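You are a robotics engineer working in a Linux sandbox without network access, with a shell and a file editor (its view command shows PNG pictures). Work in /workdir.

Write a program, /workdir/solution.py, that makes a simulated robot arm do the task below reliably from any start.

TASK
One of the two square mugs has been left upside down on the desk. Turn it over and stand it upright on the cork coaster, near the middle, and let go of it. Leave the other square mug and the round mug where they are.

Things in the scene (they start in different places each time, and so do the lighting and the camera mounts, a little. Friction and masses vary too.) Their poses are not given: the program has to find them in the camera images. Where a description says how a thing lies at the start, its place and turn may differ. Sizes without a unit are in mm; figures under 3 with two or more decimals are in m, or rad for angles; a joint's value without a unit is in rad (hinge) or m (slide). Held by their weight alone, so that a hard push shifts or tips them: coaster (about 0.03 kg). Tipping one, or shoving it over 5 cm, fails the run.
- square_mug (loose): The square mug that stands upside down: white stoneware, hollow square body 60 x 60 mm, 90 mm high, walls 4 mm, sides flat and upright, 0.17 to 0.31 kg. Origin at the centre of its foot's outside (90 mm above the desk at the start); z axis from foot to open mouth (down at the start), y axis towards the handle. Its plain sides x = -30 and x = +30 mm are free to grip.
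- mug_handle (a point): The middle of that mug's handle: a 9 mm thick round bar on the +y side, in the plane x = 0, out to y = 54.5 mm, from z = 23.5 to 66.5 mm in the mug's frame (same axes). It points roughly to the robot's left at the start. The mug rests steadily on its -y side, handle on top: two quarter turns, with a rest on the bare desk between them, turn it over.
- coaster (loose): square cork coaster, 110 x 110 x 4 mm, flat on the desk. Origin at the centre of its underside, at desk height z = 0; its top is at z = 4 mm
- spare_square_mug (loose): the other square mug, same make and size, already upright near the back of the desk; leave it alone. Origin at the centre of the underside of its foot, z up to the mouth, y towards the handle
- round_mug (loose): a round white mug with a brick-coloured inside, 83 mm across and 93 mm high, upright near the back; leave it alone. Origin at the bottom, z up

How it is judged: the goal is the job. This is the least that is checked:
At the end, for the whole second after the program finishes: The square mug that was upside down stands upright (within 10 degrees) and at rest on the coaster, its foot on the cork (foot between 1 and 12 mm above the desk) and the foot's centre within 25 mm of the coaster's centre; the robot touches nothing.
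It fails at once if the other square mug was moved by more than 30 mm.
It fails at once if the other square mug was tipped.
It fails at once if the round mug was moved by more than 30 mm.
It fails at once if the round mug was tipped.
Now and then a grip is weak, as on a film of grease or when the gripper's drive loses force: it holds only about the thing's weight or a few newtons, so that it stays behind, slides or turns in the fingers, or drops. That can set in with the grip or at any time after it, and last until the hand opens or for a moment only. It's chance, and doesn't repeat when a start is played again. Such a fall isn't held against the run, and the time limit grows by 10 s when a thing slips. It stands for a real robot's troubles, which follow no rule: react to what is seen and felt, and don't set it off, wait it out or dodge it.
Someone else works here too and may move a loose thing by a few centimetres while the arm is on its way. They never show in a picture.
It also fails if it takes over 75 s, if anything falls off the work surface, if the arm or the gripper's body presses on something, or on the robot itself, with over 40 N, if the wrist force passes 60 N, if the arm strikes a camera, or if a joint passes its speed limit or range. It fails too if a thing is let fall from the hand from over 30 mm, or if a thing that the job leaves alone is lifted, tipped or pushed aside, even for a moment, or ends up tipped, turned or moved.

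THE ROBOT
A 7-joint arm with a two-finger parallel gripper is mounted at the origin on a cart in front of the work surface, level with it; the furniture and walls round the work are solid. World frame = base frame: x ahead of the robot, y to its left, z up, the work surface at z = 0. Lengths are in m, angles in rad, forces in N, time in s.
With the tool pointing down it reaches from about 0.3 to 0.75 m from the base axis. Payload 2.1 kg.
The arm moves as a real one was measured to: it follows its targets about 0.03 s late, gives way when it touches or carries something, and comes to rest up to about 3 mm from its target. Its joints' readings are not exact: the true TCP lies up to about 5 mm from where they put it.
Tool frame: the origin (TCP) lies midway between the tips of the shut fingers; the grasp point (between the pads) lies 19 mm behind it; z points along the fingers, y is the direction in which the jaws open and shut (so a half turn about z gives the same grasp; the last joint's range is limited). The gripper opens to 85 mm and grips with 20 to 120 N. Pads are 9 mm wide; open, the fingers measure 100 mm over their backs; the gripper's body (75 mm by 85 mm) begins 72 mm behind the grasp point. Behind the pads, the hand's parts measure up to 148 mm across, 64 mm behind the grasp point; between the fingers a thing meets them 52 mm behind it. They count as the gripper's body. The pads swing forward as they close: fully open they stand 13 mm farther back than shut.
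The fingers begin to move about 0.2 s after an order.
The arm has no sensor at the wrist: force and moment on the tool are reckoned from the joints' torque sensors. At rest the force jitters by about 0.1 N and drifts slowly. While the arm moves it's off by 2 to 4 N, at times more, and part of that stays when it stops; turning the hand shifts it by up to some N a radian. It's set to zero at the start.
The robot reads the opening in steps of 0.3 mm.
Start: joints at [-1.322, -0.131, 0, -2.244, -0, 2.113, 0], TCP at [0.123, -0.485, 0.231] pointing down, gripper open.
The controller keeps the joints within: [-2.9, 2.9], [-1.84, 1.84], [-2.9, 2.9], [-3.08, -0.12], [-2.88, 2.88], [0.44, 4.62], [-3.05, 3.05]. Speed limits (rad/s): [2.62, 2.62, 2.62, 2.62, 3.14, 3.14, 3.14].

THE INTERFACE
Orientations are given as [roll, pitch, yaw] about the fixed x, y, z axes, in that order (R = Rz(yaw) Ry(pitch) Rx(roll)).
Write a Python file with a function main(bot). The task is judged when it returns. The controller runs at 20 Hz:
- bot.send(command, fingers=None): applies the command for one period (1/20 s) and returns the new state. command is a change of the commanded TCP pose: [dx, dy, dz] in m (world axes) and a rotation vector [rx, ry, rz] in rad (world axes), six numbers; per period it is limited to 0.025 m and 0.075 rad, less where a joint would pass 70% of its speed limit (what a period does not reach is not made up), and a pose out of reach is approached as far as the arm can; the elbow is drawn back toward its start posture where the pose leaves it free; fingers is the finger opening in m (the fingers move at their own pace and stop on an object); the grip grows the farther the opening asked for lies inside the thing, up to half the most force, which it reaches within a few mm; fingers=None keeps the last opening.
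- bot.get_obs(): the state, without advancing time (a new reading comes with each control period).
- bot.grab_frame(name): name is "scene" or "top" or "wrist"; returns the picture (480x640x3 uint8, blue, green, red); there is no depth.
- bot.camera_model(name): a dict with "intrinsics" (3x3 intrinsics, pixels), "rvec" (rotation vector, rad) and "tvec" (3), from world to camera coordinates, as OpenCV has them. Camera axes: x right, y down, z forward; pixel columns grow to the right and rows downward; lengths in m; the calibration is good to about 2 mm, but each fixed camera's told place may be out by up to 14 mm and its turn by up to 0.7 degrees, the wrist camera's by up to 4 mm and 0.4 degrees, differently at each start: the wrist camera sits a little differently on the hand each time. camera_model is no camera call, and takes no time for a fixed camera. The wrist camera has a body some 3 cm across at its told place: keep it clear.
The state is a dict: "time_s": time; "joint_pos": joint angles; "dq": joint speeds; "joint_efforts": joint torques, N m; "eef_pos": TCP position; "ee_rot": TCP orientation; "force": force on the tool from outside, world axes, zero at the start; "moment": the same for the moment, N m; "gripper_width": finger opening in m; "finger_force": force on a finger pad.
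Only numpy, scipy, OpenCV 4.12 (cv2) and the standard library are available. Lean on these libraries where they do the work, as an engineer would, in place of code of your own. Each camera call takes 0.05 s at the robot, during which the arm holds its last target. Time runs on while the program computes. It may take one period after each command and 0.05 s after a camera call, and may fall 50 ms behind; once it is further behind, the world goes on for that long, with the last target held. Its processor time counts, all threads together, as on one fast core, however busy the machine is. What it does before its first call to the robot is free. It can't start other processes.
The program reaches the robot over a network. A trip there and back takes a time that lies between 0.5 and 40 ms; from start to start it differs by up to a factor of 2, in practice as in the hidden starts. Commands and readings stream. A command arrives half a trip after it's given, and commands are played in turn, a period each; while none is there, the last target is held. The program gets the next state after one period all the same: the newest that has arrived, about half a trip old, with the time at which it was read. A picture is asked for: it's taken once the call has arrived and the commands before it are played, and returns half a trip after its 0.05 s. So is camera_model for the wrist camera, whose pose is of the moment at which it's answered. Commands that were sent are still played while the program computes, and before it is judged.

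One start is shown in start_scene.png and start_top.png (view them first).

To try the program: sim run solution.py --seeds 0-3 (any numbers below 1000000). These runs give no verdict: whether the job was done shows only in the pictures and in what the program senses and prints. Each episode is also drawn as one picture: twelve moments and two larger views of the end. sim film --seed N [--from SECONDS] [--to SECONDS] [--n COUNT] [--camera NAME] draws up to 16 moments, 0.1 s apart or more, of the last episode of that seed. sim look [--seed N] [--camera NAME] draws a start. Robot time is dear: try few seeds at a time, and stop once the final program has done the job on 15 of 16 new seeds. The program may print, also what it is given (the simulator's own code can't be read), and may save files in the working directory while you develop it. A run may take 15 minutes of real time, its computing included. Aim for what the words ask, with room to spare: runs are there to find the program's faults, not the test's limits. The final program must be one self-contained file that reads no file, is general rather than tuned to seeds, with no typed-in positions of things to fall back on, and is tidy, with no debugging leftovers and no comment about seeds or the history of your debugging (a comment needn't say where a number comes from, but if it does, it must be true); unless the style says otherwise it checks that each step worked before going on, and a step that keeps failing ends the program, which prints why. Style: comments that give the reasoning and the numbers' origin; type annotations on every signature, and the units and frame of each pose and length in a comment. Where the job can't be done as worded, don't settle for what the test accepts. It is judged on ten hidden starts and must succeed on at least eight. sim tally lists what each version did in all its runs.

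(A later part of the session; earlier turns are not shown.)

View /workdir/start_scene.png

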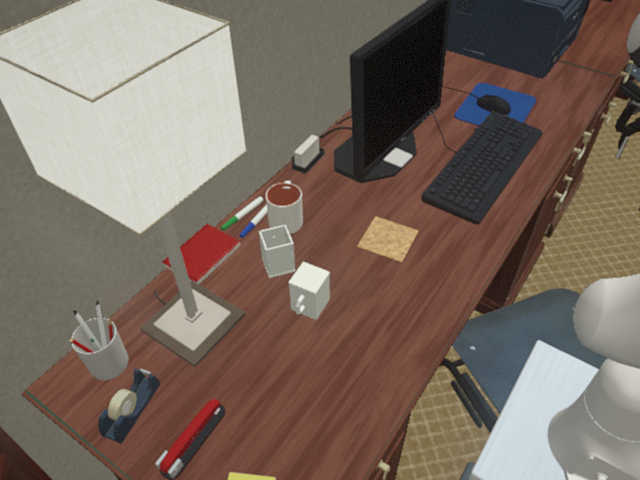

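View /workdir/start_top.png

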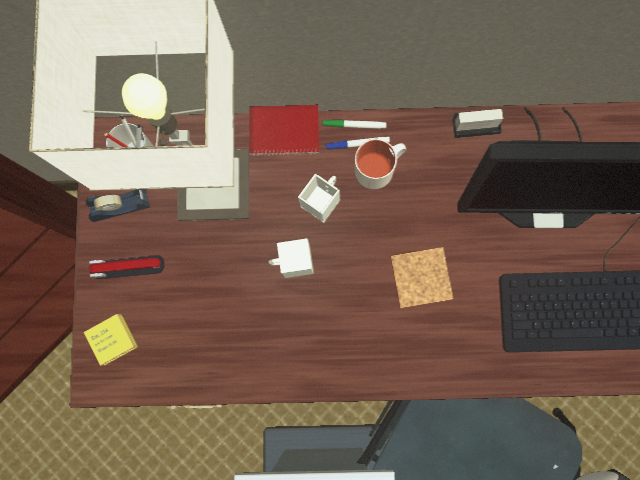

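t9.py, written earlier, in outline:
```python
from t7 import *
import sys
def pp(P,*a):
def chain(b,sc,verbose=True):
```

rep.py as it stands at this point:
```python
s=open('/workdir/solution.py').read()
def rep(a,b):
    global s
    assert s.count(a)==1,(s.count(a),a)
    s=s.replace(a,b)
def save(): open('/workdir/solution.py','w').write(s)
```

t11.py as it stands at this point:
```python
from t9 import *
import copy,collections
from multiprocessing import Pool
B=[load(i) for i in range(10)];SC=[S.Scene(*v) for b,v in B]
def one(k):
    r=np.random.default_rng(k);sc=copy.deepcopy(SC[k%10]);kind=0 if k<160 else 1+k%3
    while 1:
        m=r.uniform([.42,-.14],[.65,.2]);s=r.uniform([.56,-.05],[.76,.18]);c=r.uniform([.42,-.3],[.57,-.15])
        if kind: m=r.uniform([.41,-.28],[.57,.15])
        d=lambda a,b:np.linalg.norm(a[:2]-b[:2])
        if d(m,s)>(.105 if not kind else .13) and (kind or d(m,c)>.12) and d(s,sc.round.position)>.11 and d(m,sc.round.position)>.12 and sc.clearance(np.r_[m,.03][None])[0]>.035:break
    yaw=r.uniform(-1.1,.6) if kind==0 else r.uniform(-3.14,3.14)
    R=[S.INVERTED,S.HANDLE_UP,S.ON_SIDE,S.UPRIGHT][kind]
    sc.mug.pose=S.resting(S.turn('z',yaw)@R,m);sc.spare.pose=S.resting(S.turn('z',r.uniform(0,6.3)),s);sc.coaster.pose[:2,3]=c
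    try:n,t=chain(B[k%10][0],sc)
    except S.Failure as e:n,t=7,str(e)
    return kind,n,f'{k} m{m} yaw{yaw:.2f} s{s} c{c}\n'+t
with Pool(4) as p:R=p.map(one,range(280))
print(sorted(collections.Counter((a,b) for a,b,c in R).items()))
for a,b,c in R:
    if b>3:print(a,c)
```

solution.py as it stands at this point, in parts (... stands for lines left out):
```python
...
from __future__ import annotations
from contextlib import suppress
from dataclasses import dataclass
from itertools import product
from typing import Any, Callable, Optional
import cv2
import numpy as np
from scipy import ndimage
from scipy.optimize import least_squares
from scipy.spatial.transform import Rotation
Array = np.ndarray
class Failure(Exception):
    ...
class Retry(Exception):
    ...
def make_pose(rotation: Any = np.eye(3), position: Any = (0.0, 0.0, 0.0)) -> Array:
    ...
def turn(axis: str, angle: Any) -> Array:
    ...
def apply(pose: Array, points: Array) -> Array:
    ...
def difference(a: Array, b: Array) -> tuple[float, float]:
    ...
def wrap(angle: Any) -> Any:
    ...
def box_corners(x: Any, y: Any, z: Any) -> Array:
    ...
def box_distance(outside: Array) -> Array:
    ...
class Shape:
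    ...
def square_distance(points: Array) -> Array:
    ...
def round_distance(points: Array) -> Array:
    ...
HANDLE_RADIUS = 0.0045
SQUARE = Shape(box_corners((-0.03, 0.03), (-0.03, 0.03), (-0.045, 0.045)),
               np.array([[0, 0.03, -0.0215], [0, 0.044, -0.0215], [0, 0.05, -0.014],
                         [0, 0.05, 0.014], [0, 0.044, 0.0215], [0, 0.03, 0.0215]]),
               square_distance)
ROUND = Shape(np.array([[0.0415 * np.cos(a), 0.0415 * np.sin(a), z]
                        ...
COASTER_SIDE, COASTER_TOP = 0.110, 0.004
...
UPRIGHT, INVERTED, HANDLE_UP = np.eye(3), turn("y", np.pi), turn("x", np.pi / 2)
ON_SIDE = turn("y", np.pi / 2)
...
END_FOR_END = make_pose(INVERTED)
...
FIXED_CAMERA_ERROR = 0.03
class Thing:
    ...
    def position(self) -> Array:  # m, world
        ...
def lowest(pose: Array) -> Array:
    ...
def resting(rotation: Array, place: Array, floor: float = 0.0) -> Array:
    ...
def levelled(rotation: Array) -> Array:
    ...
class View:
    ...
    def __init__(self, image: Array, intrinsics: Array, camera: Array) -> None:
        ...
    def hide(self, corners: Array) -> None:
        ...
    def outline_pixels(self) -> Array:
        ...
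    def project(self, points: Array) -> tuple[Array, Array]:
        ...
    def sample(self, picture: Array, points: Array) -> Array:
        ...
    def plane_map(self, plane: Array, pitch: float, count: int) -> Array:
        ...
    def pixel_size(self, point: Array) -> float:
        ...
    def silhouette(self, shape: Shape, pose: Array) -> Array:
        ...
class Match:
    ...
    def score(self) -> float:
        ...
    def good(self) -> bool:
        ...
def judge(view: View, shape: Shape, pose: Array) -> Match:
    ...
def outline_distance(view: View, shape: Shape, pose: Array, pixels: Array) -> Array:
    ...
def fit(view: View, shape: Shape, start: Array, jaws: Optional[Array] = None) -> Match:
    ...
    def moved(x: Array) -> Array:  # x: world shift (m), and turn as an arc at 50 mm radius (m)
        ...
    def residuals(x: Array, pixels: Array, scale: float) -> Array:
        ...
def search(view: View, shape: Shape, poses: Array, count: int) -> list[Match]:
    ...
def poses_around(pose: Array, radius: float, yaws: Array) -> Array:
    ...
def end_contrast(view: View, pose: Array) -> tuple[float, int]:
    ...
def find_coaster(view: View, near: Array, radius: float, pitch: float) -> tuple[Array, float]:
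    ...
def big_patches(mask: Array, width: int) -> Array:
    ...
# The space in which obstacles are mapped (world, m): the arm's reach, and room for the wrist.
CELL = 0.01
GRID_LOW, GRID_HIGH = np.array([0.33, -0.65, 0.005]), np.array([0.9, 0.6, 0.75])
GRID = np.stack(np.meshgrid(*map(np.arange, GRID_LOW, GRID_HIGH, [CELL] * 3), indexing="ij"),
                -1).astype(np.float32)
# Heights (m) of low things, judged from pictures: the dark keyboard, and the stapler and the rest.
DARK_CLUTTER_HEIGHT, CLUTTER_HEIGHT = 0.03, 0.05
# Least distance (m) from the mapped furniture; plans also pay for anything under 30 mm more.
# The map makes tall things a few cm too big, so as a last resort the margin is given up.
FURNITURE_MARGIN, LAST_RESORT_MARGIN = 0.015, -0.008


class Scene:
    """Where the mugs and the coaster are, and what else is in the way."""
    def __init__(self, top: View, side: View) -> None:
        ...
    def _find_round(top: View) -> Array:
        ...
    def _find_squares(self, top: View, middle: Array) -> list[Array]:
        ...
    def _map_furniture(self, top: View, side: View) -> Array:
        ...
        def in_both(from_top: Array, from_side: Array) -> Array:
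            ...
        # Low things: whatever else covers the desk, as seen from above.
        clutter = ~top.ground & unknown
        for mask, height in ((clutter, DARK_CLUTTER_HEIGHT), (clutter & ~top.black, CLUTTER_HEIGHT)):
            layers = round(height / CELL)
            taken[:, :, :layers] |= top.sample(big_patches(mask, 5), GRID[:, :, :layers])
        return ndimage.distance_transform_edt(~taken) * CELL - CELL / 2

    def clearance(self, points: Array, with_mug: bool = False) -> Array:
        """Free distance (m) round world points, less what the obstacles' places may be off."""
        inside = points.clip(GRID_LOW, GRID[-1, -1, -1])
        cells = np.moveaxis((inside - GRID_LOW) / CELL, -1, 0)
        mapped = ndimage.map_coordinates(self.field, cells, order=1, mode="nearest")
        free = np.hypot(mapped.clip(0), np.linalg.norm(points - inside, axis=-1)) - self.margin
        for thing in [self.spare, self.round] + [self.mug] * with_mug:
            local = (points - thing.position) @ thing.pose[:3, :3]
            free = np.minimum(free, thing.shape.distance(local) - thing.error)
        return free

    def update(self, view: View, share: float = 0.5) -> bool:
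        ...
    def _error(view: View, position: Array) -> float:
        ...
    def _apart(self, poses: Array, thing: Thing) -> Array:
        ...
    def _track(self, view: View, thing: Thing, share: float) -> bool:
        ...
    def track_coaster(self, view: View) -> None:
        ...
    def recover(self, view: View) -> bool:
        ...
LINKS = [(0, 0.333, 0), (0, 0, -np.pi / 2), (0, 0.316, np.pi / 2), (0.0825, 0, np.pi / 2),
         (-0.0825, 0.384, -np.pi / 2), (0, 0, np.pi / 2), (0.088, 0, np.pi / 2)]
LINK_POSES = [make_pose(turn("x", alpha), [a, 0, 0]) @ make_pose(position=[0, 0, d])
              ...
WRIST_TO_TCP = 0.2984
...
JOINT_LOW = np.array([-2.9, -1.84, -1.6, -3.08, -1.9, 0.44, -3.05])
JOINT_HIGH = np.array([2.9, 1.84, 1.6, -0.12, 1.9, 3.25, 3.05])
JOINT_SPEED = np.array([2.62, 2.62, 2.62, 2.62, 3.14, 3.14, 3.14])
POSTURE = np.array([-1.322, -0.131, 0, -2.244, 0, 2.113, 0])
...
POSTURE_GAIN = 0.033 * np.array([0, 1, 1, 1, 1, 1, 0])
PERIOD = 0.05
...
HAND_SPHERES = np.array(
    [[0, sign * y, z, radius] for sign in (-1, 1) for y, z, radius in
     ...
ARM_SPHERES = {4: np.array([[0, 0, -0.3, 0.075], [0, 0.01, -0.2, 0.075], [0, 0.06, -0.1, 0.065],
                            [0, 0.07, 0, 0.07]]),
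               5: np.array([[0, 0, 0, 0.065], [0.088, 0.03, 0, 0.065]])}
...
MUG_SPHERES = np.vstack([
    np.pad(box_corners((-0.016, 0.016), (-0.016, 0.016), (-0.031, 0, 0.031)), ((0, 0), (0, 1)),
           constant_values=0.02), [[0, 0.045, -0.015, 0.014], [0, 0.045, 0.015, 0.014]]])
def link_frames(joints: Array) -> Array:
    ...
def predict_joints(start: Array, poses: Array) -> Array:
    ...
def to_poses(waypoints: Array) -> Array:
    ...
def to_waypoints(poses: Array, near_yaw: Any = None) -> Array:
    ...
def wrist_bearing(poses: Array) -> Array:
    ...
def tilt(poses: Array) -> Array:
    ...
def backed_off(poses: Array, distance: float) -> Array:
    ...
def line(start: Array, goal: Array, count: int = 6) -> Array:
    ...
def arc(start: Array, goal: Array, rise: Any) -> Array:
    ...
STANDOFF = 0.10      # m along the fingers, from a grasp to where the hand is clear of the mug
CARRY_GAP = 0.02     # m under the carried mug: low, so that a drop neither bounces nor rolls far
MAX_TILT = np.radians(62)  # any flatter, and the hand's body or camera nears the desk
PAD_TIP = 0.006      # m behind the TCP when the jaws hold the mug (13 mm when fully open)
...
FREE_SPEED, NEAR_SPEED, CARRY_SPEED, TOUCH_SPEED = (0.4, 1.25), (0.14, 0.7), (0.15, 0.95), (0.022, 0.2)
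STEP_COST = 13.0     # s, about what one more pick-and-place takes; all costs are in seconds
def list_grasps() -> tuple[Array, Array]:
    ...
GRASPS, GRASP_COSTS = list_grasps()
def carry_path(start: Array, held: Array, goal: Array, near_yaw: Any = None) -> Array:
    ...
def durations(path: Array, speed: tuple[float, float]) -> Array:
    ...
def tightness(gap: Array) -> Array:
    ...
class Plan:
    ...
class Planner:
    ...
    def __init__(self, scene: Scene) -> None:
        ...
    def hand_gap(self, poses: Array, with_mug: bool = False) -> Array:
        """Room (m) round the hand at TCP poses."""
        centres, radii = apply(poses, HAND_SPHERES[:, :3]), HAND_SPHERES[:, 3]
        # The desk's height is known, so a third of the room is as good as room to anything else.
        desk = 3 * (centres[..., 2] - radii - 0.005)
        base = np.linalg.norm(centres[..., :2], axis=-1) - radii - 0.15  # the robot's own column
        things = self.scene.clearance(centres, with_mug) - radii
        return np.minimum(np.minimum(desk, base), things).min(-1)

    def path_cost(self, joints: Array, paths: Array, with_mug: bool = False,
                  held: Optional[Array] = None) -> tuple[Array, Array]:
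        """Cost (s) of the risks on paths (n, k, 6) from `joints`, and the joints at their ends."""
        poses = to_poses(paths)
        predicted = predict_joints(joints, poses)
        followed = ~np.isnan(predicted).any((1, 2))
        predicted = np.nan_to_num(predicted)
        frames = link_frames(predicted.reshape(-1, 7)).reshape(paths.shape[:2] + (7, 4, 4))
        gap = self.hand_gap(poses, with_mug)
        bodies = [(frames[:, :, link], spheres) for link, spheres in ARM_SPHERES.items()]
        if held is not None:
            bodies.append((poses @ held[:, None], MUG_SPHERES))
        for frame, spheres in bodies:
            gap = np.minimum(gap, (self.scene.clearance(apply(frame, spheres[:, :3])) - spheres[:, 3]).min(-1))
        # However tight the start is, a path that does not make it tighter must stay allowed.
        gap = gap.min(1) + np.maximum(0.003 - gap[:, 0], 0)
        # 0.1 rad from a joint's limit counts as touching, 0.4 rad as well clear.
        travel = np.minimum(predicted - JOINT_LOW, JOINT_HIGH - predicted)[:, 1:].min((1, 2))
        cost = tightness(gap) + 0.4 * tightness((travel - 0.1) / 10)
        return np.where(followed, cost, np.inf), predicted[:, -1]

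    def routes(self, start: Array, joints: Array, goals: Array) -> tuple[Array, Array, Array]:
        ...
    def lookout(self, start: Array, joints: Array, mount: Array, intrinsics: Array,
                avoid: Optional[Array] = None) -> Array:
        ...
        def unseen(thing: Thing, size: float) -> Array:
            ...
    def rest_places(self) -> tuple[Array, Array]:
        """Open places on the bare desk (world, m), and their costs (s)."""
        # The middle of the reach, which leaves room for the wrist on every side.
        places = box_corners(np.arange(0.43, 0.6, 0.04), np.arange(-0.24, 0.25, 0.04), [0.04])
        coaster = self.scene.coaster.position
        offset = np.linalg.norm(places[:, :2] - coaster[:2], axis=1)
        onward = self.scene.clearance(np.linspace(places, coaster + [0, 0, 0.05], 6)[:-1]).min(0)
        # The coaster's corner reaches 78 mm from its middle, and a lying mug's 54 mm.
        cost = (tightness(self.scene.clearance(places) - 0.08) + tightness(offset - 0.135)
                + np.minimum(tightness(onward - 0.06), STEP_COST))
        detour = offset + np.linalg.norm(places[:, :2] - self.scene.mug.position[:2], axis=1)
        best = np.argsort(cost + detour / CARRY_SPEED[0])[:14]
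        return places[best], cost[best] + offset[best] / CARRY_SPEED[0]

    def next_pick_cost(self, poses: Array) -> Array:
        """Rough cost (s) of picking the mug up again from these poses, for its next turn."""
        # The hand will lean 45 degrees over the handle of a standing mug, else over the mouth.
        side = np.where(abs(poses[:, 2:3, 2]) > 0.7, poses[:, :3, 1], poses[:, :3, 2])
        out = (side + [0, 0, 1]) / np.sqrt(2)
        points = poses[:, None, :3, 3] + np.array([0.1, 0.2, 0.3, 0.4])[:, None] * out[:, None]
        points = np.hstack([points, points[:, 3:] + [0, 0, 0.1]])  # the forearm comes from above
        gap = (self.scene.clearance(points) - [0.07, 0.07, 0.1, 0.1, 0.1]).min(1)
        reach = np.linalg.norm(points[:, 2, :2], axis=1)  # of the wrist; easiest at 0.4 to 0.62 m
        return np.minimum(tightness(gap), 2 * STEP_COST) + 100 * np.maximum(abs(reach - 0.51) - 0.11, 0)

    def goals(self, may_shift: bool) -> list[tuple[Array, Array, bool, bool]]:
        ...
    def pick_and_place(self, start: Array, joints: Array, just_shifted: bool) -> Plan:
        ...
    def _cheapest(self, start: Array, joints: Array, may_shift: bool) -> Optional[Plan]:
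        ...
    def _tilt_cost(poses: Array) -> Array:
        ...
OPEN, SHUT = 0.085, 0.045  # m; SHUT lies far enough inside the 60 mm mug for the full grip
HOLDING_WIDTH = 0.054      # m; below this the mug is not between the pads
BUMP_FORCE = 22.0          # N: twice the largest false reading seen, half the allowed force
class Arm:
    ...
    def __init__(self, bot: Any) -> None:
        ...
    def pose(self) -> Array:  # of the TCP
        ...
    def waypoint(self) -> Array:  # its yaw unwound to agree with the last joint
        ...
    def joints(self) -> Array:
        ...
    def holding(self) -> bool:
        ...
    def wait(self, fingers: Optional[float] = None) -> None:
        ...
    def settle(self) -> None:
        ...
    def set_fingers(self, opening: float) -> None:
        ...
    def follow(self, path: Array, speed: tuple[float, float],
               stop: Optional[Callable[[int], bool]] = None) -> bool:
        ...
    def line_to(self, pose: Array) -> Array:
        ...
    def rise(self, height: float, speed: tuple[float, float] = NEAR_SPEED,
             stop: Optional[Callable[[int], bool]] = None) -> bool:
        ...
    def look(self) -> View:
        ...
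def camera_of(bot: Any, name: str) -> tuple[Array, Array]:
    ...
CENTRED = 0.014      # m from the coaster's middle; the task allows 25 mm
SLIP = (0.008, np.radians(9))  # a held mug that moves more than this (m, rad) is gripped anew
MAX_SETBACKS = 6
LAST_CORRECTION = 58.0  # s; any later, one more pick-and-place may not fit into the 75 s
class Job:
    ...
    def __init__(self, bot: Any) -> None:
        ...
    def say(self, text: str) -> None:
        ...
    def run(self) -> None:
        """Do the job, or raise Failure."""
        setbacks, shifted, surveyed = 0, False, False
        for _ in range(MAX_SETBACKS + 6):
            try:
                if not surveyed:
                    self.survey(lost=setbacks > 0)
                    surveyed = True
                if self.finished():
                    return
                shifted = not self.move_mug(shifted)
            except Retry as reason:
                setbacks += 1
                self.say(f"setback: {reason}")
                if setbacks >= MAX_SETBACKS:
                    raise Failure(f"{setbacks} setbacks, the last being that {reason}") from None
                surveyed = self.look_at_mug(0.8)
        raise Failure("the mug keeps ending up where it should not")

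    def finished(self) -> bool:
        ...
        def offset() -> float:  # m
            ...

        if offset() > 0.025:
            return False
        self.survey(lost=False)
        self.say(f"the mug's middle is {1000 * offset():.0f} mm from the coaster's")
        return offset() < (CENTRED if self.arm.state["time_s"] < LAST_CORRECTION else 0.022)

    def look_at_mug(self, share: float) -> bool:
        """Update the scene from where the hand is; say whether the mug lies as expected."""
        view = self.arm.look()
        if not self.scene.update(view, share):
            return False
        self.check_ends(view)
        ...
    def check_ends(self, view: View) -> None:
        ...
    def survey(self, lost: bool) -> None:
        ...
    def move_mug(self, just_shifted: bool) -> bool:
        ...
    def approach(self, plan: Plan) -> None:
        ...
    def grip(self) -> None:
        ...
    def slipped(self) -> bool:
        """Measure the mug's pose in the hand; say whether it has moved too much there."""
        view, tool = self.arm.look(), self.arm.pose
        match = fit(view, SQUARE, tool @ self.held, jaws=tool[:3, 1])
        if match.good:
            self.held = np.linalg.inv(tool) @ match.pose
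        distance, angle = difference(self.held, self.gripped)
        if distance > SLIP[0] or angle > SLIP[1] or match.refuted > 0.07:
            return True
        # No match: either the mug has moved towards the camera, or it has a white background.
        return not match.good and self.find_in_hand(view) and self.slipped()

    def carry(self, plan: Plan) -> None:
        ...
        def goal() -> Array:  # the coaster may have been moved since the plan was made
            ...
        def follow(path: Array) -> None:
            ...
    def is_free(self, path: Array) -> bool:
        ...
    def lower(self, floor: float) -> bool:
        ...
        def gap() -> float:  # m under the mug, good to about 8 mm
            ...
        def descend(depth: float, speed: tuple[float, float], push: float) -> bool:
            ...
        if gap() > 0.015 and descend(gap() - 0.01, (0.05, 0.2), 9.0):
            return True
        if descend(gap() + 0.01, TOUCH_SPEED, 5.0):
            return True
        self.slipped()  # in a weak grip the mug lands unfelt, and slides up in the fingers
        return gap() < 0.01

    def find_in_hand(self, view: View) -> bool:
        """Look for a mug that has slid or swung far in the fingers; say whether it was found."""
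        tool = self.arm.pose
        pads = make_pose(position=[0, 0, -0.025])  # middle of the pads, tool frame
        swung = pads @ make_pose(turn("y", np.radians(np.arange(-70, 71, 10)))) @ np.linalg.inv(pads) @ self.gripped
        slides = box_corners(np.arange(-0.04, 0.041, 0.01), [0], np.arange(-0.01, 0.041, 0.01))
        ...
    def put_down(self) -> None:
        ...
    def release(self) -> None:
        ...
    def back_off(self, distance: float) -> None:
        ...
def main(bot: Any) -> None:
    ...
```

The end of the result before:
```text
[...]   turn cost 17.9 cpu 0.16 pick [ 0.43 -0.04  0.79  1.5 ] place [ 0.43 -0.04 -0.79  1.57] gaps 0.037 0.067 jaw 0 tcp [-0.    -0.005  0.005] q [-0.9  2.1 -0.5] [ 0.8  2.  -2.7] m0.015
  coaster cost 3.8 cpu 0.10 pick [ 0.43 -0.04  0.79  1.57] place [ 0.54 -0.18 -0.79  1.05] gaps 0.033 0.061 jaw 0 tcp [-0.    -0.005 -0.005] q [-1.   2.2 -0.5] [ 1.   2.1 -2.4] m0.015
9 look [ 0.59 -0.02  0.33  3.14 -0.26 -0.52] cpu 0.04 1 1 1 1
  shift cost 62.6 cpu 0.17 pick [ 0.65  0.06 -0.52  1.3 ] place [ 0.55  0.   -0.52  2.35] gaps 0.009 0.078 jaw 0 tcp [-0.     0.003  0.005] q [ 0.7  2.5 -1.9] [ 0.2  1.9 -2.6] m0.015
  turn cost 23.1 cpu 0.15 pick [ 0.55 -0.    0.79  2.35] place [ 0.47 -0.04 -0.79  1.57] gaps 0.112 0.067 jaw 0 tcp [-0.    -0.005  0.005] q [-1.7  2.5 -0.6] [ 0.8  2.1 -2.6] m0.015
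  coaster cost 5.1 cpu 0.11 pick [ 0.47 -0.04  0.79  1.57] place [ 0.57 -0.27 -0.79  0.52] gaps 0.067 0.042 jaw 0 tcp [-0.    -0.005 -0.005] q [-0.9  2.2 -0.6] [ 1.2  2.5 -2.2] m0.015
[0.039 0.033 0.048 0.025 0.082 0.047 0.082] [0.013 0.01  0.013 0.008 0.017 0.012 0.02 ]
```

```bash
cd /workdir; cat > t13.py <<'E'
from t9 import *
b,V=load(9);sc=S.Scene(*V)
for k in(sc.mug,sc.spare,sc.round):k.error=.006
P=S.Planner(sc);arm=S.Arm(b)
p=P.lookout(arm.waypoint,arm.joints,arm.mount,arm.intrinsics);q=S.predict_joints(arm.joints,S.to_poses(p)[None])[0,-1];w=p[-1]
pk=sc.mug.pose@S.GRASPS;i=np.nonzero(S.tilt(pk)<S.MAX_TILT)[0]
r,c,e=P.routes(w,q,S.backed_off(pk[i],.1));at=S.to_waypoints(pk[i],r[:,-1,5]);a,e2=P.path_cost(e,S.line(r[:,-1],at,10))
F=S.link_frames(e)
for n,k in enumerate(i):
  if P.hand_gap(pk[k])>0: print(at[n,3:],S.GRASP_COSTS[k],'gap %.3f %.3f route %.1f app %.1f'%(P.hand_gap(pk[k]),P.hand_gap(S.backed_off(pk[k],.1)),c[n],a[n]),e2[n,4:],[float(round((sc.clearance(S.apply(F[n,l],s[:,:3]))-s[:,3]).min(),3)) for l,s in S.ARM_SPHERES.items()])
E
python3 t13.py
```

```text
[ 3.142 -1.047  1.301] 0.0 gap 0.008 0.006 route inf app 20.2 [ 1.125  2.148 -2.424] [-0.015, -0.001]
[ 3.142  1.047 -1.841] 0.0 gap 0.008 0.006 route inf app 20.2 [1.041 2.211 0.749] [-0.009, -0.001]
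[ 3.142 -1.047  1.301] 3.0 gap 0.022 0.005 route inf app 20.2 [ 1.107  2.117 -2.418] [-0.022, -0.006]
[ 3.142  1.047 -1.841] 3.0 gap 0.022 0.005 route inf app 20.2 [1.025 2.179 0.756] [-0.015, -0.006]
[ 3.142 -0.785  1.301] 0.0 gap 0.010 -0.004 route inf app 20.2 [ 0.961  2.329 -2.22 ] [0.037, -0.021]
[ 3.142  0.785 -1.841] 0.0 gap 0.010 -0.004 route inf app 20.2 [0.908 2.361 0.947] [0.039, -0.021]
[ 3.142 -0.785  1.301] 3.0 gap 0.022 -0.014 route inf app 20.2 [ 0.951  2.293 -2.214] [0.022, -0.026]
[ 3.142  0.785 -1.841] 3.0 gap 0.022 -0.014 route inf app 20.2 [0.899 2.325 0.952] [0.024, -0.026]
[ 3.142 -0.524  1.301] 0.0 gap 0.009 0.040 route 7.0 app 12.0 [ 0.677  2.466 -1.91 ] [0.06, 0.016]
[ 3.142  0.524 -1.841] 0.0 gap 0.009 0.040 route 11.5 app 12.0 [0.648 2.477 1.248] [0.062, 0.016]
[ 3.142 -0.524  1.301] 3.0 gap 0.017 0.027 route 19.6 app 18.1 [ 0.681  2.426 -1.912] [0.067, 0.004]
[ 3.142  0.524 -1.841] 3.0 gap 0.017 0.027 route 19.4 app 18.1 [0.645 2.44  1.25 ] [0.069, 0.004]
[ 3.142 -0.262  1.301] 0.0 gap 0.008 0.042 route 15.6 app 18.8 [ 0.277  2.499 -1.51 ] [0.007, 0.051]
[ 3.142  0.262 -1.841] 0.0 gap 0.008 0.024 route inf app 21.5 [0.296 2.496 1.62 ] [0.005, 0.051]
[ 3.142 -0.262  1.301] 3.0 gap 0.011 0.040 route 11.6 app 19.9 [ 0.282  2.463 -1.513] [0.011, 0.055]
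[ 3.142  0.262 -1.841] 3.0 gap 0.011 0.022 route inf app 22.0 [0.296 2.46  1.62 ] [0.009, 0.055]
[ 3.142  0.524 -0.27 ] 10.0 gap 0.014 0.006 route inf app inf [0. 0. 0.] [0.365, 0.429]
[ 3.142 -0.524  2.872] 10.0 gap 0.014 0.012 route inf app inf [0. 0. 0.] [0.365, 0.429]
[ 3.142  0.785 -0.27 ] 10.0 gap 0.007 0.031 route inf app inf [0. 0. 0.] [0.365, 0.429]
[ 3.142 -0.785  2.872] 10.0 gap 0.007 0.035 route inf app inf [0. 0. 0.] [0.365, 0.429]
[ 3.142 -0.524 -0.27 ] 10.0 gap 0.030 0.078 route 0.9 app 2.4 [-1.194  2.996  1.479] [0.189, 0.1]
[3.142 0.524 2.872] 10.0 gap 0.030 0.076 route inf app 2.8 [-1.168  3.009 -1.678] [0.189, 0.1]
[ 3.142 -0.785 -0.27 ] 10.0 gap 0.030 0.120 route inf app inf [-2.123  2.752  2.36 ] [0.191, 0.163]
[3.142 0.785 2.872] 10.0 gap 0.030 0.120 route inf app inf [0. 0. 0.] [0.365, 0.429]
[ 3.142 -1.047 -0.27 ] 10.0 gap 0.030 0.120 route inf app inf [-2.435  2.401  2.73 ] [0.19, 0.213]
[3.142 1.047 2.872] 10.0 gap 0.030 0.120 route inf app inf [-2.433  2.453 -0.341] [0.188, 0.213]
```

```bash
cd /workdir; python3 - <<'E'
from rep import *
rep('''    def clearance(self, points: Array, with_mug: bool = False) -> Array:
        """Free distance (m) round world points, less what the obstacles' places may be off."""
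''','''    def clearance(self, points: Array, radii: Any, with_mug: bool = False) -> Array:
        """Room (m) round spheres at world points, less what the obstacles' places may be off."""
''')
rep('''        free = np.hypot(mapped.clip(0), np.linalg.norm(points - inside, axis=-1)) - self.margin
''','''        furniture = np.hypot(mapped.clip(0), np.linalg.norm(points - inside, axis=-1))
        # Brushing furniture matters less than brushing a mug, so room to it counts for more.
        free = 1.5 * (furniture - radii - self.margin)
''')
rep("thing.shape.distance(local) - thing.error)","thing.shape.distance(local) - radii - thing.error)")
rep("self.scene.clearance(centres, with_mug) - radii","self.scene.clearance(centres, radii, with_mug)")
rep("(self.scene.clearance(apply(frame, spheres[:, :3])) - spheres[:, 3]).min(-1))","self.scene.clearance(apply(frame, spheres[:, :3]), spheres[:, 3]).min(-1))")
rep("coaster + [0, 0, 0.05], 6)[:-1]).min(0)","coaster + [0, 0, 0.05], 6)[:-1], 0.06).min(0)")
rep("self.scene.clearance(places) - 0.08","self.scene.clearance(places, 0.08)")
rep("tightness(onward - 0.06)","tightness(onward)")
rep("(self.scene.clearance(points) - [0.07, 0.07, 0.1, 0.1, 0.1]).min(1)","self.scene.clearance(points, np.array([0.07, 0.07, 0.1, 0.1, 0.1])).min(1)")
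rep('''        reach = np.linalg.norm(points[:, 2, :2], axis=1)  # of the wrist; easiest at 0.4 to 0.62 m
        return np.minimum(tightness(gap), 2 * STEP_COST) + 100 * np.maximum(abs(reach - 0.51) - 0.11, 0)
''','''        # The arm leans easily to its sides; towards the base its wrist nears a singular pose.
        radial = (side[:, :2] * poses[:, :2, 3]).sum(1) / np.linalg.norm(poses[:, :2, 3], axis=1)
        return np.minimum(tightness(gap), 2 * STEP_COST) + 25 * radial ** 4
''')
rep("# Least distance (m) from the mapped furniture; plans also pay for anything under 30 mm more.","# Least distance (m) from the mapped furniture; plans also pay for anything under 20 mm more.")
save()
E
sed -i 's/\[None\])\[0\]>.035/[None],0)[0]>.045/' t11.py; OMP_NUM_THREADS=1 python3 t11.py | cut -c1-220
cat > devtail.py <<'E'

import pickle as _pk, time as _t
_SH=[];_LOG=[]
def _wrap(cls,name):
    f=getattr(cls,name)
    def g(self,*a,**k):
        t0=self.arm.state['time_s']
        try:
            r=f(self,*a,**k)
        except Exception as e:
            print(f'      {name} {t0:.1f}-{self.arm.state["time_s"]:.1f} raised {e}');raise
        s=self.scene
        if name=='slipped':
            d=difference(self.held,self.gripped)
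            if r or d[0]>.003 or d[1]>.04: print(f'      slipped {t0:.1f} {r} {d[0]*1e3:.1f}mm {np.degrees(d[1]):.1f}deg ff {self.arm.state["finger_force"]:.0f}')
        else:
            x=''
            if name in('survey','look_at_mug'): x=f'mug {s.mug.position.round(3)} up {s.mug.pose[2,:3].round(1)} '+' '.join(f'{k.position[:2].round(3)}~{k.error*1e3:.0f}' for k in(s.spare,s.round,s.coaster))
            if name in('lower','put_down','find_in_hand'): x=f'gap {float(lowest(self.arm.pose@self.held))*1e3:.1f} up {(self.arm.pose@self.held)[2,:3].round(2)} F {self.arm.state["force"].round(1)} w {self.arm.state["gripper_width"]:.3f}'
            if name=='grip': x=f'held {self.held[:3,3].round(4)} mount {self.arm.mount[:3,3].round(4)}'
            print(f'      {name} {t0:.1f}-{self.arm.state["time_s"]:.1f} {r} {x}')
        return r
    setattr(cls,name,g)
for _n in 'survey look_at_mug grip carry lower put_down find_in_hand slipped'.split(): _wrap(Job,_n)
_pp=Planner.pick_and_place
def _pp2(self,*a):
    p=_pp(self,*a);pk=self.scene.mug.pose@p.grasp
    print(f'      plan cost {p.cost:.1f} pick {to_waypoints(pk)[[0,1,4,5]].round(2)} place {to_waypoints(p.goal@p.grasp)[[0,1,4,5]].round(2)} gap {self.hand_gap(pk):.3f} jaw {abs(p.grasp[:3,1]).argmax()} margin {self.scene.margin}');return p
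Planner.pick_and_place=_pp2
FAULT=None
class _Bot:
    def __init__(s,b): s.b=b;s.grips=0;s.t=None;s.f=OPEN
    def get_obs(s): return s.b.get_obs()
    def camera_model(s,n): return s.b.camera_model(n)
    def grab_frame(s,n):
        im=s.b.grab_frame(n);_SH.append((n,cv2.imencode('.png',im,[cv2.IMWRITE_PNG_COMPRESSION,0])[1] if 0 else im,s.b.get_obs()));return im
    def send(s,c,f=None):
        t=s.b.get_obs()['time_s'] if FAULT else 0
        if f is not None and f!=s.f:
            s.f=f;s.t=None
            if f==SHUT: s.grips+=1;s.t=t
        if FAULT and s.t is not None and s.grips in FAULT:
            t0,t1,w=FAULT[s.grips];f=w if t0<t-s.t<t1 else SHUT
        o=s.b.send(c,f);_LOG.append((c,o));return o
_main=main
def main(bot):
    import glob
    try: _main(_Bot(bot))
    finally:
        F=np.array([o['force'] for c,o in _LOG]);print('max |F|',np.linalg.norm(F,axis=1).max().round(1))
        _pk.dump((_SH,_LOG),open(f'/workdir/d/r{len(glob.glob("/workdir/d/r*.pkl"))}.pkl','wb'))
E
cat solution.py devtail.py > dev.py; sim run dev.py --seeds 0-0;  sim run dev.py --seeds 13-13
```

```text
[((0, 2), 76), ((0, 3), 82), ((0, 4), 2), ((1, 1), 13), ((1, 2), 27), ((2, 1), 16), ((2, 2), 23), ((2, 3), 1), ((3, 1), 40)]
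0 100 m[0.602 0.17 ] yaw-0.03 s[ 0.698 -0.006] c[ 0.567 -0.257]
look [ 0.63 -0.07  0.32  3.14  0.   -0.  ] cpu 0.07 1 1 0 1
  shift cost 30.7 cpu 0.85 pick [ 0.6   0.17 -0.52  1.54] place [ 0.55  0.12 -0.52  1.89] gaps 0.042 0.067 jaw 0 tcp [-0.     0.003  0.005] q [ 0.6  2.5 -2. ] [ 0.5  2.2 -2.2] m-0.008
  shift cost 28.8 cpu 0.82 pick [ 0.55  0.12 -0.52  1.89] place [ 0.55  0.08 -0.52  1.89] gaps 0.067 0.048 jaw 0 tcp [-0.     0.003  0.005] q [ 0.5  2.2 -2.3] [ 0.5  2.2 -2.3] m-0.008
  turn cost 28.3 cpu 0.41 pick [0.55 0.08 0.79 1.89] place [ 0.47 -0.12 -0.79  1.57] gaps 0.101 0.067 jaw 0 tcp [-0.    -0.005  0.005] q [-0.9  2.2 -0.7] [ 0.7  1.9 -2.6] m-0.008
  coaster cost 18.5 cpu 0.36 pick [ 0.47 -0.12  0.52  1.57] place [ 0.57 -0.26 -1.05  0.52] gaps 0.074 0.045 jaw 0 tcp [-0.    -0.005 -0.003] q [-0.9  2.5 -0.8] [ 1.5  2.3 -2.5] m0.015
  end look [ 0.57 -0.18  0.35  3.14 -0.26 -0.52]
0 141 m[0.589 0.199] yaw-0.45 s[ 0.56  -0.008] c[ 0.501 -0.21 ]
look [ 0.53  0.1   0.33  3.14 -0.26 -0.52] cpu 0.07 1 1 0 1
  shift cost 76.9 cpu 0.20 pick [ 0.59  0.19 -0.52  1.12] place [ 0.47  0.11 -0.52  1.82] gaps 0.011 0.039 jaw 0 tcp [ 0.    -0.007 -0.012] q [ 1.   2.7 -1.8] [ 0.7  2.3 -2.3] m0.015
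  turn cost 32.3 cpu 0.21 pick [0.47 0.12 0.79 1.82] place [ 0.43  0.16 -0.79  1.57] gaps 0.108 0.052 jaw 0 tcp [-0.    -0.005  0.005] q [-0.8  2.1 -0.6] [ 1.2  2.3 -2.6] m0.015
  shift cost 29.1 cpu 0.30 pick [ 0.43  0.16 -0.52  1.57] place [ 0.43  0.12 -0.52  1.92] gaps 0.074 0.045 jaw 0 tcp [-0.    -0.005  0.003] q [ 1.   2.6 -2.3] [ 0.7  2.3 -2.4] m0.015
  coaster cost 30.0 cpu 0.12 pick [0.43 0.13 0.79 1.92] place [ 0.5  -0.22 -0.79  1.05] gaps 0.109 0.089 jaw 0 tcp [0.    0.009 0.009] q [-0.9  2.1 -0.5] [ 1.   2.  -2.5] m0.015
  end look [ 0.5  -0.19  0.35  3.14 -0.26  0.52]
seed 0: ran (55.21 s, 2.45 s of it while the program computed)
  peaks (forces smoothed over 0.04 s; joint_speed as a share of its limit): {'wrist_N': 8.2, 'joint_speed': 0.57}
  printed:
          survey 0.0-3.1 None mug [ 0.543 -0.004  0.045] up [-0.  0. -1.] [0.709 0.036]~6 [ 0.778 -0.214]~8 [ 0.555 -0.167]~7
          plan cost 29.0 pick [ 0.54 -0.   -0.26  1.15] place [ 0.47  0.   -0.26  1.5 ] gap 0.071 jaw 0 margin 0.015
      3.1 s  shifting the mug into the open
          look_at_mug 4.9-4.9 True mug [0.539 0.002 0.048] up [-0.  0. -1.] [0.709 0.036]~6 [ 0.778 -0.214]~8 [ 0.552 -0.161]~4
          look_at_mug 5.9-5.9 True mug [0.539 0.002 0.048] up [-0.  0. -1.] [0.709 0.036]~6 [ 0.778 -0.214]~8 [ 0.552 -0.161]~6
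          grip 6.8-7.3 None held [-0.0002  0.     -0.0084] mount [-0.0656 -0.0204 -0.1715]
          carry 7.3-8.7 None 
          lower 8.7-10.4 True gap 2.7 up [ 0.   -0.02 -1.  ] F [-5.6 -7.9  6.4] w 0.059
          look_at_mug 12.0-12.0 True mug [ 0.47  -0.     0.049] up [-0. -0. -1.] [0.709 0.036]~6 [ 0.778 -0.214]~8 [ 0.552 -0.161]~5
          plan cost 17.4 pick [ 0.47 -0.01  0.79  1.5 ] place [ 0.47  0.   -0.79  1.57] gap 0.106 jaw 0 margin 0.015
     12.0 s  laying the mug on its side
          look_at_mug 13.8-13.8 True mug [0.471 0.001 0.046] up [-0. -0. -1.] [0.709 0.036]~6 [ 0.778 -0.214]~8 [ 0.554 -0.16 ]~9
          look_at_mug 14.7-14.7 True mug [0.47  0.002 0.046] up [-0. -0. -1.] [0.709 0.036]~6 [ 0.778 -0.214]~8 [ 0.553 -0.159]~8
          grip 15.6-16.1 None held [ 0.0004  0.     -0.0063] mount [-0.0656 -0.02   -0.1715]
          slipped 18.7 False 1.3mm 4.8deg ff 65
          carry 16.1-19.2 None 
          lower 19.2-20.8 True gap 3.2 up [-0.    1.    0.01] F [-2.6 -6.4 -0.5] w 0.059
          look_at_mug 22.4-22.4 True mug [ 0.47  -0.001  0.032] up [ 0.  1. -0.] [0.709 0.036]~6 [ 0.778 -0.214]~8 [ 0.554 -0.16 ]~7
          plan cost 3.7 pick [ 0.47 -0.01  0.79  1.56] place [ 0.56 -0.16 -0.79  1.05] gap 0.074 jaw 0 margin 0.015
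     22.4 s  taking the mug to the coaster
          look_at_mug 24.7-24.7 True mug [0.472 0.004 0.031] up [ 0.  1. -0.] [0.709 0.036]~6 [ 0.778 -0.214]~8 [ 0.554 -0.16 ]~10
          look_at_mug 25.6-25.6 True mug [0.472 0.004 0.031] up [ 0.  1. -0.] [0.709 0.036]~6 [ 0.778 -0.214]~8 [ 0.553 -0.159]~8
          grip 26.6-27.1 None held [ 0.0002  0.     -0.0055] mount [-0.0656 -0.02   -0.1715]
          slipped 28.5 False 1.6mm 3.8deg ff 65
          slipped 28.9 False 1.6mm 3.9deg ff 65
          slipped 29.3 True 1.6mm 3.9deg ff 65
          carry 27.1-30.1 raised the mug slipped in the fingers
          find_in_hand 30.1-30.1 True gap 19.3 up [-0.    0.36  0.93] F [-4.4 -6.1 -5.2] w 0.059
          find_in_hand 31.5-31.5 True gap 10.1 up [-0.01  0.98  0.19] F [-3.5 -5.4 -6.8] w 0.059
          lower 31.5-32.3 True gap 6.8 up [-0.    0.98  0.19] F [-4.4 -5.7 -1. ] w 0.059
          put_down 30.1-32.3 None gap 6.8 up [-0.    0.98  0.19] F [-4.4 -5.7 -1. ] w 0.059
     33.9 s  setback: the mug slipped in the fingers
          look_at_mug 33.9-33.9 False mug [ 0.546 -0.117  0.03 ] up [-0.  1. -0.] [0.709 0.036]~6 [ 0.778 -0.214]~8 [ 0.55  -0.162]~8
          survey 33.9-35.7 None mug [ 0.549 -0.127  0.046] up [0. 0. 1.] [0.709 0.036]~7 [ 0.777 -0.212]~7 [ 0.553 -0.168]~6
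          plan cost 1.2 pick [ 0.55 -0.12 -0.79  1.11] place [ 0.56 -0.16 -0.79  1.05] gap 0.094 jaw 0 margin 0.015
     35.7 s  taking the mug to the coaster
          look_at_mug 37.8-37.8 True mug [ 0.544 -0.124  0.051] up [0. 0. 1.] [0.709 0.036]~7 [ 0.777 -0.212]~7 [ 0.55  -0.162]~7
          look_at_mug 38.7-38.7 True mug [ 0.544 -0.123  0.05 ] up [0. 0. 1.] [0.709 0.036]~7 [ 0.777 -0.212]~7 [ 0.55  -0.162]~6
          grip 39.8-40.3 None held [ 0.0001  0.     -0.003 ] mount [-0.0656 -0.0201 -0.1715]
          slipped 40.6 True 0.0mm 0.0deg ff 65
          carry 40.3-41.1 raised the mug slipped in the fingers
          find_in_hand 41.1-41.1 True gap 15.7 up [0.   0.05 1.  ] F [-5.4 -4.8 -5.5] w 0.059
          lower 41.1-42.5 True gap 7.1 up [0.   0.05 1.  ] F [-4.8 -5.7 -3.3] w 0.059
          put_down 41.1-42.5 None gap 7.1 up [0.   0.05 1.  ] F [-4.8 -5.7 -3.3] w 0.059
     44.1 s  setback: the mug slipped in the fingers
          look_at_mug 44.1-44.1 True mug [ 0.543 -0.131  0.051] up [-0.  0.  1.] [0.709 0.036]~7 [ 0.777 -0.212]~7 [ 0.55  -0.162]~7
          plan cost 0.4 pick [ 0.55 -0.13 -0.79  1.12] place [ 0.55 -0.16 -0.79  1.05] gap 0.098 jaw 0 margin 0.015
     44.1 s  taking the mug to the coaster
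          look_at_mug 44.8-44.8 True mug [ 0.543 -0.13   0.051] up [-0.  0.  1.] [0.709 0.036]~7 [ 0.777 -0.212]~7 [ 0.55  -0.162]~7
          look_at_mug 45.7-45.7 True mug [ 0.544 -0.129  0.049] up [-0.  0.  1.] [0.709 0.036]~7 [ 0.777 -0.212]~7 [ 0.55  -0.162]~7
          grip 46.8-47.3 None held [ 0.0007  0.     -0.004 ] mount [-0.0656 -0.0202 -0.1715]
          slipped 47.7 False 7.5mm 1.6deg ff 66
          slipped 48.0 False 3.9mm 2.9deg ff 65
          slipped 48.5 False 4.3mm 0.3deg ff 65
          carry 47.3-48.5 None 
          lower 48.5-50.2 True gap 5.8 up [0.   0.01 1.  ] F [-5.4 -5.6  0.4] w 0.059
          look_at_mug 51.8-51.8 True mug [ 0.547 -0.165  0.051] up [0. 0. 1.] [0.709 0.036]~7 [ 0.777 -0.212]~7 [ 0.55  -0.162]~8
          survey 51.8-53.8 None mug [ 0.553 -0.172  0.046] up [0. 0. 1.] [0.708 0.035]~7 [ 0.776 -0.213]~7 [ 0.553 -0.168]~7
     53.8 s  the mug's middle is 4 mm from the coaster's
     53.8 s  done: the mug stands upright on the coaster
    max |F| 20.3
seed 0 drawn, picture: /workdir/pics/film_12_0.png
1 run
seed 13: ran (51.69 s, 2.95 s of it while the program computed)
  peaks (forces smoothed over 0.04 s; joint_speed as a share of its limit): {'wrist_N': 7.58, 'joint_speed': 0.57}; upsets: ['square_mug was moved 32 mm at 2.5 s']
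  printed:
          survey 0.0-3.1 None mug [0.614 0.023 0.045] up [-0.  0. -1.] [0.738 0.048]~6 [ 0.744 -0.203]~8 [ 0.556 -0.288]~10
          plan cost 30.4 pick [ 0.61  0.02 -0.26  1.28] place [ 0.51 -0.04 -0.26  1.63] gap 0.041 jaw 0 margin 0.015
      3.1 s  shifting the mug into the open
          look_at_mug 5.5-5.5 True mug [0.609 0.021 0.051] up [-0.  0. -1.] [0.733 0.045]~6 [ 0.744 -0.203]~8 [ 0.556 -0.288]~10
          look_at_mug 6.4-6.4 True mug [0.609 0.022 0.05 ] up [-0.  0. -1.] [0.732 0.046]~6 [ 0.744 -0.203]~8 [ 0.556 -0.288]~10
          grip 7.4-7.9 None held [ 0.001   0.     -0.0067] mount [-0.0656 -0.0191 -0.1715]
          carry 7.9-9.7 None 
          lower 9.7-11.1 True gap 4.8 up [ 0.   -0.01 -1.  ] F [4.5 0.2 1.6] w 0.059
          look_at_mug 12.7-12.7 True mug [ 0.509 -0.041  0.05 ] up [-0.  0. -1.] [0.732 0.046]~6 [ 0.744 -0.203]~8 [ 0.556 -0.288]~10
          plan cost 17.7 pick [ 0.51 -0.05  0.79  1.65] place [ 0.47 -0.08 -0.79  1.57] gap 0.108 jaw 0 margin 0.015
     12.7 s  laying the mug on its side
          look_at_mug 14.6-14.6 True mug [ 0.51  -0.038  0.047] up [-0.  0. -1.] [0.732 0.046]~6 [ 0.744 -0.203]~8 [ 0.556 -0.288]~10
          look_at_mug 15.5-15.5 True mug [ 0.51  -0.037  0.049] up [-0.  0. -1.] [0.732 0.046]~6 [ 0.744 -0.203]~8 [ 0.556 -0.288]~10
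          grip 16.5-17.0 None held [ 0.0009  0.     -0.0053] mount [-0.0656 -0.0199 -0.1715]
          carry 17.0-20.3 None 
          lower 20.3-21.8 True gap 1.3 up [-0.  1.  0.] F [ 4.6 -2.2  0.2] w 0.059
          look_at_mug 23.4-23.4 True mug [ 0.468 -0.082  0.031] up [-0.  1.  0.] [0.732 0.046]~6 [ 0.744 -0.203]~8 [ 0.556 -0.288]~10
          plan cost 4.0 pick [ 0.47 -0.09  0.79  1.56] place [ 0.56 -0.29 -0.79  0.52] gap 0.070 jaw 0 margin 0.015
     23.4 s  taking the mug to the coaster
          look_at_mug 25.7-25.7 True mug [ 0.471 -0.077  0.033] up [-0.  1.  0.] [0.732 0.046]~6 [ 0.744 -0.203]~8 [ 0.556 -0.288]~10
          look_at_mug 26.6-26.6 True mug [ 0.471 -0.077  0.033] up [-0.  1.  0.] [0.732 0.046]~6 [ 0.744 -0.203]~8 [ 0.556 -0.288]~10
          grip 27.6-28.1 None held [ 0.0008  0.     -0.0057] mount [-0.0656 -0.0191 -0.1715]
          slipped 30.2 True 0.4mm 0.5deg ff 66
          carry 28.1-31.0 raised the mug slipped in the fingers
          find_in_hand 31.0-31.0 True gap 18.5 up [0.   0.46 0.89] F [ 3.  -1.5 -2.3] w 0.059
          find_in_hand 32.6-32.6 True gap 11.3 up [0.   1.   0.03] F [ 3.3 -2.2 -3. ] w 0.059
          lower 32.6-33.6 True gap 2.9 up [0.   1.   0.03] F [ 0.2 -2.5  3.2] w 0.059
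          put_down 31.0-33.6 None gap 2.9 up [0.   1.   0.03] F [ 0.2 -2.5  3.2] w 0.059
     35.2 s  setback: the mug slipped in the fingers
          look_at_mug 35.2-35.2 False mug [ 0.546 -0.22   0.03 ] up [-0.  1.  0.] [0.732 0.046]~6 [ 0.744 -0.203]~8 [ 0.547 -0.291]~8
          survey 35.2-37.4 None mug [ 0.536 -0.234  0.046] up [0. 0. 1.] [0.735 0.045]~7 [ 0.742 -0.203]~7 [ 0.55  -0.291]~7
          plan cost 1.4 pick [ 0.54 -0.23 -0.52  0.8 ] place [ 0.55 -0.29 -0.52  0.79] gap 0.102 jaw 0 margin 0.015
     37.4 s  taking the mug to the coaster
          look_at_mug 39.6-39.6 True mug [ 0.534 -0.233  0.05 ] up [0. 0. 1.] [0.735 0.045]~7 [ 0.742 -0.203]~7 [ 0.55  -0.291]~6
          look_at_mug 40.4-40.4 True mug [ 0.533 -0.233  0.051] up [0. 0. 1.] [0.735 0.045]~7 [ 0.742 -0.203]~7 [ 0.55  -0.291]~6
          grip 41.4-41.9 None held [0.0004 0.     0.0026] mount [-0.0656 -0.0209 -0.1715]
          slipped 42.3 False 5.6mm 4.6deg ff 65
          slipped 42.6 False 4.6mm 4.6deg ff 65
          slipped 43.0 True 4.6mm 4.6deg ff 65
          carry 41.9-43.4 raised the mug slipped in the fingers
          find_in_hand 43.4-43.4 True gap 26.5 up [0.   0.05 1.  ] F [ 2.6 -2.  -3.5] w 0.059
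          lower 43.4-45.1 True gap 5.2 up [0.   0.05 1.  ] F [ 1.1 -2.5  2.4] w 0.059
          put_down 43.4-45.1 None gap 5.2 up [0.   0.05 1.  ] F [ 1.1 -2.5  2.4] w 0.059
     46.7 s  setback: the mug slipped in the fingers
          look_at_mug 46.7-46.7 True mug [ 0.545 -0.291  0.05 ] up [-0. -0.  1.] [0.735 0.045]~7 [ 0.742 -0.203]~7 [ 0.549 -0.29 ]~7
          survey 46.7-50.2 None mug [ 0.551 -0.293  0.046] up [-0. -0.  1.] [0.736 0.046]~10 [ 0.746 -0.202]~7 [ 0.553 -0.288]~7
     50.2 s  the mug's middle is 4 mm from the coaster's
     50.2 s  done: the mug stands upright on the coaster
    max |F| 19.7
seed 13 drawn, picture: /workdir/pics/film_13_13.png
1 run
```

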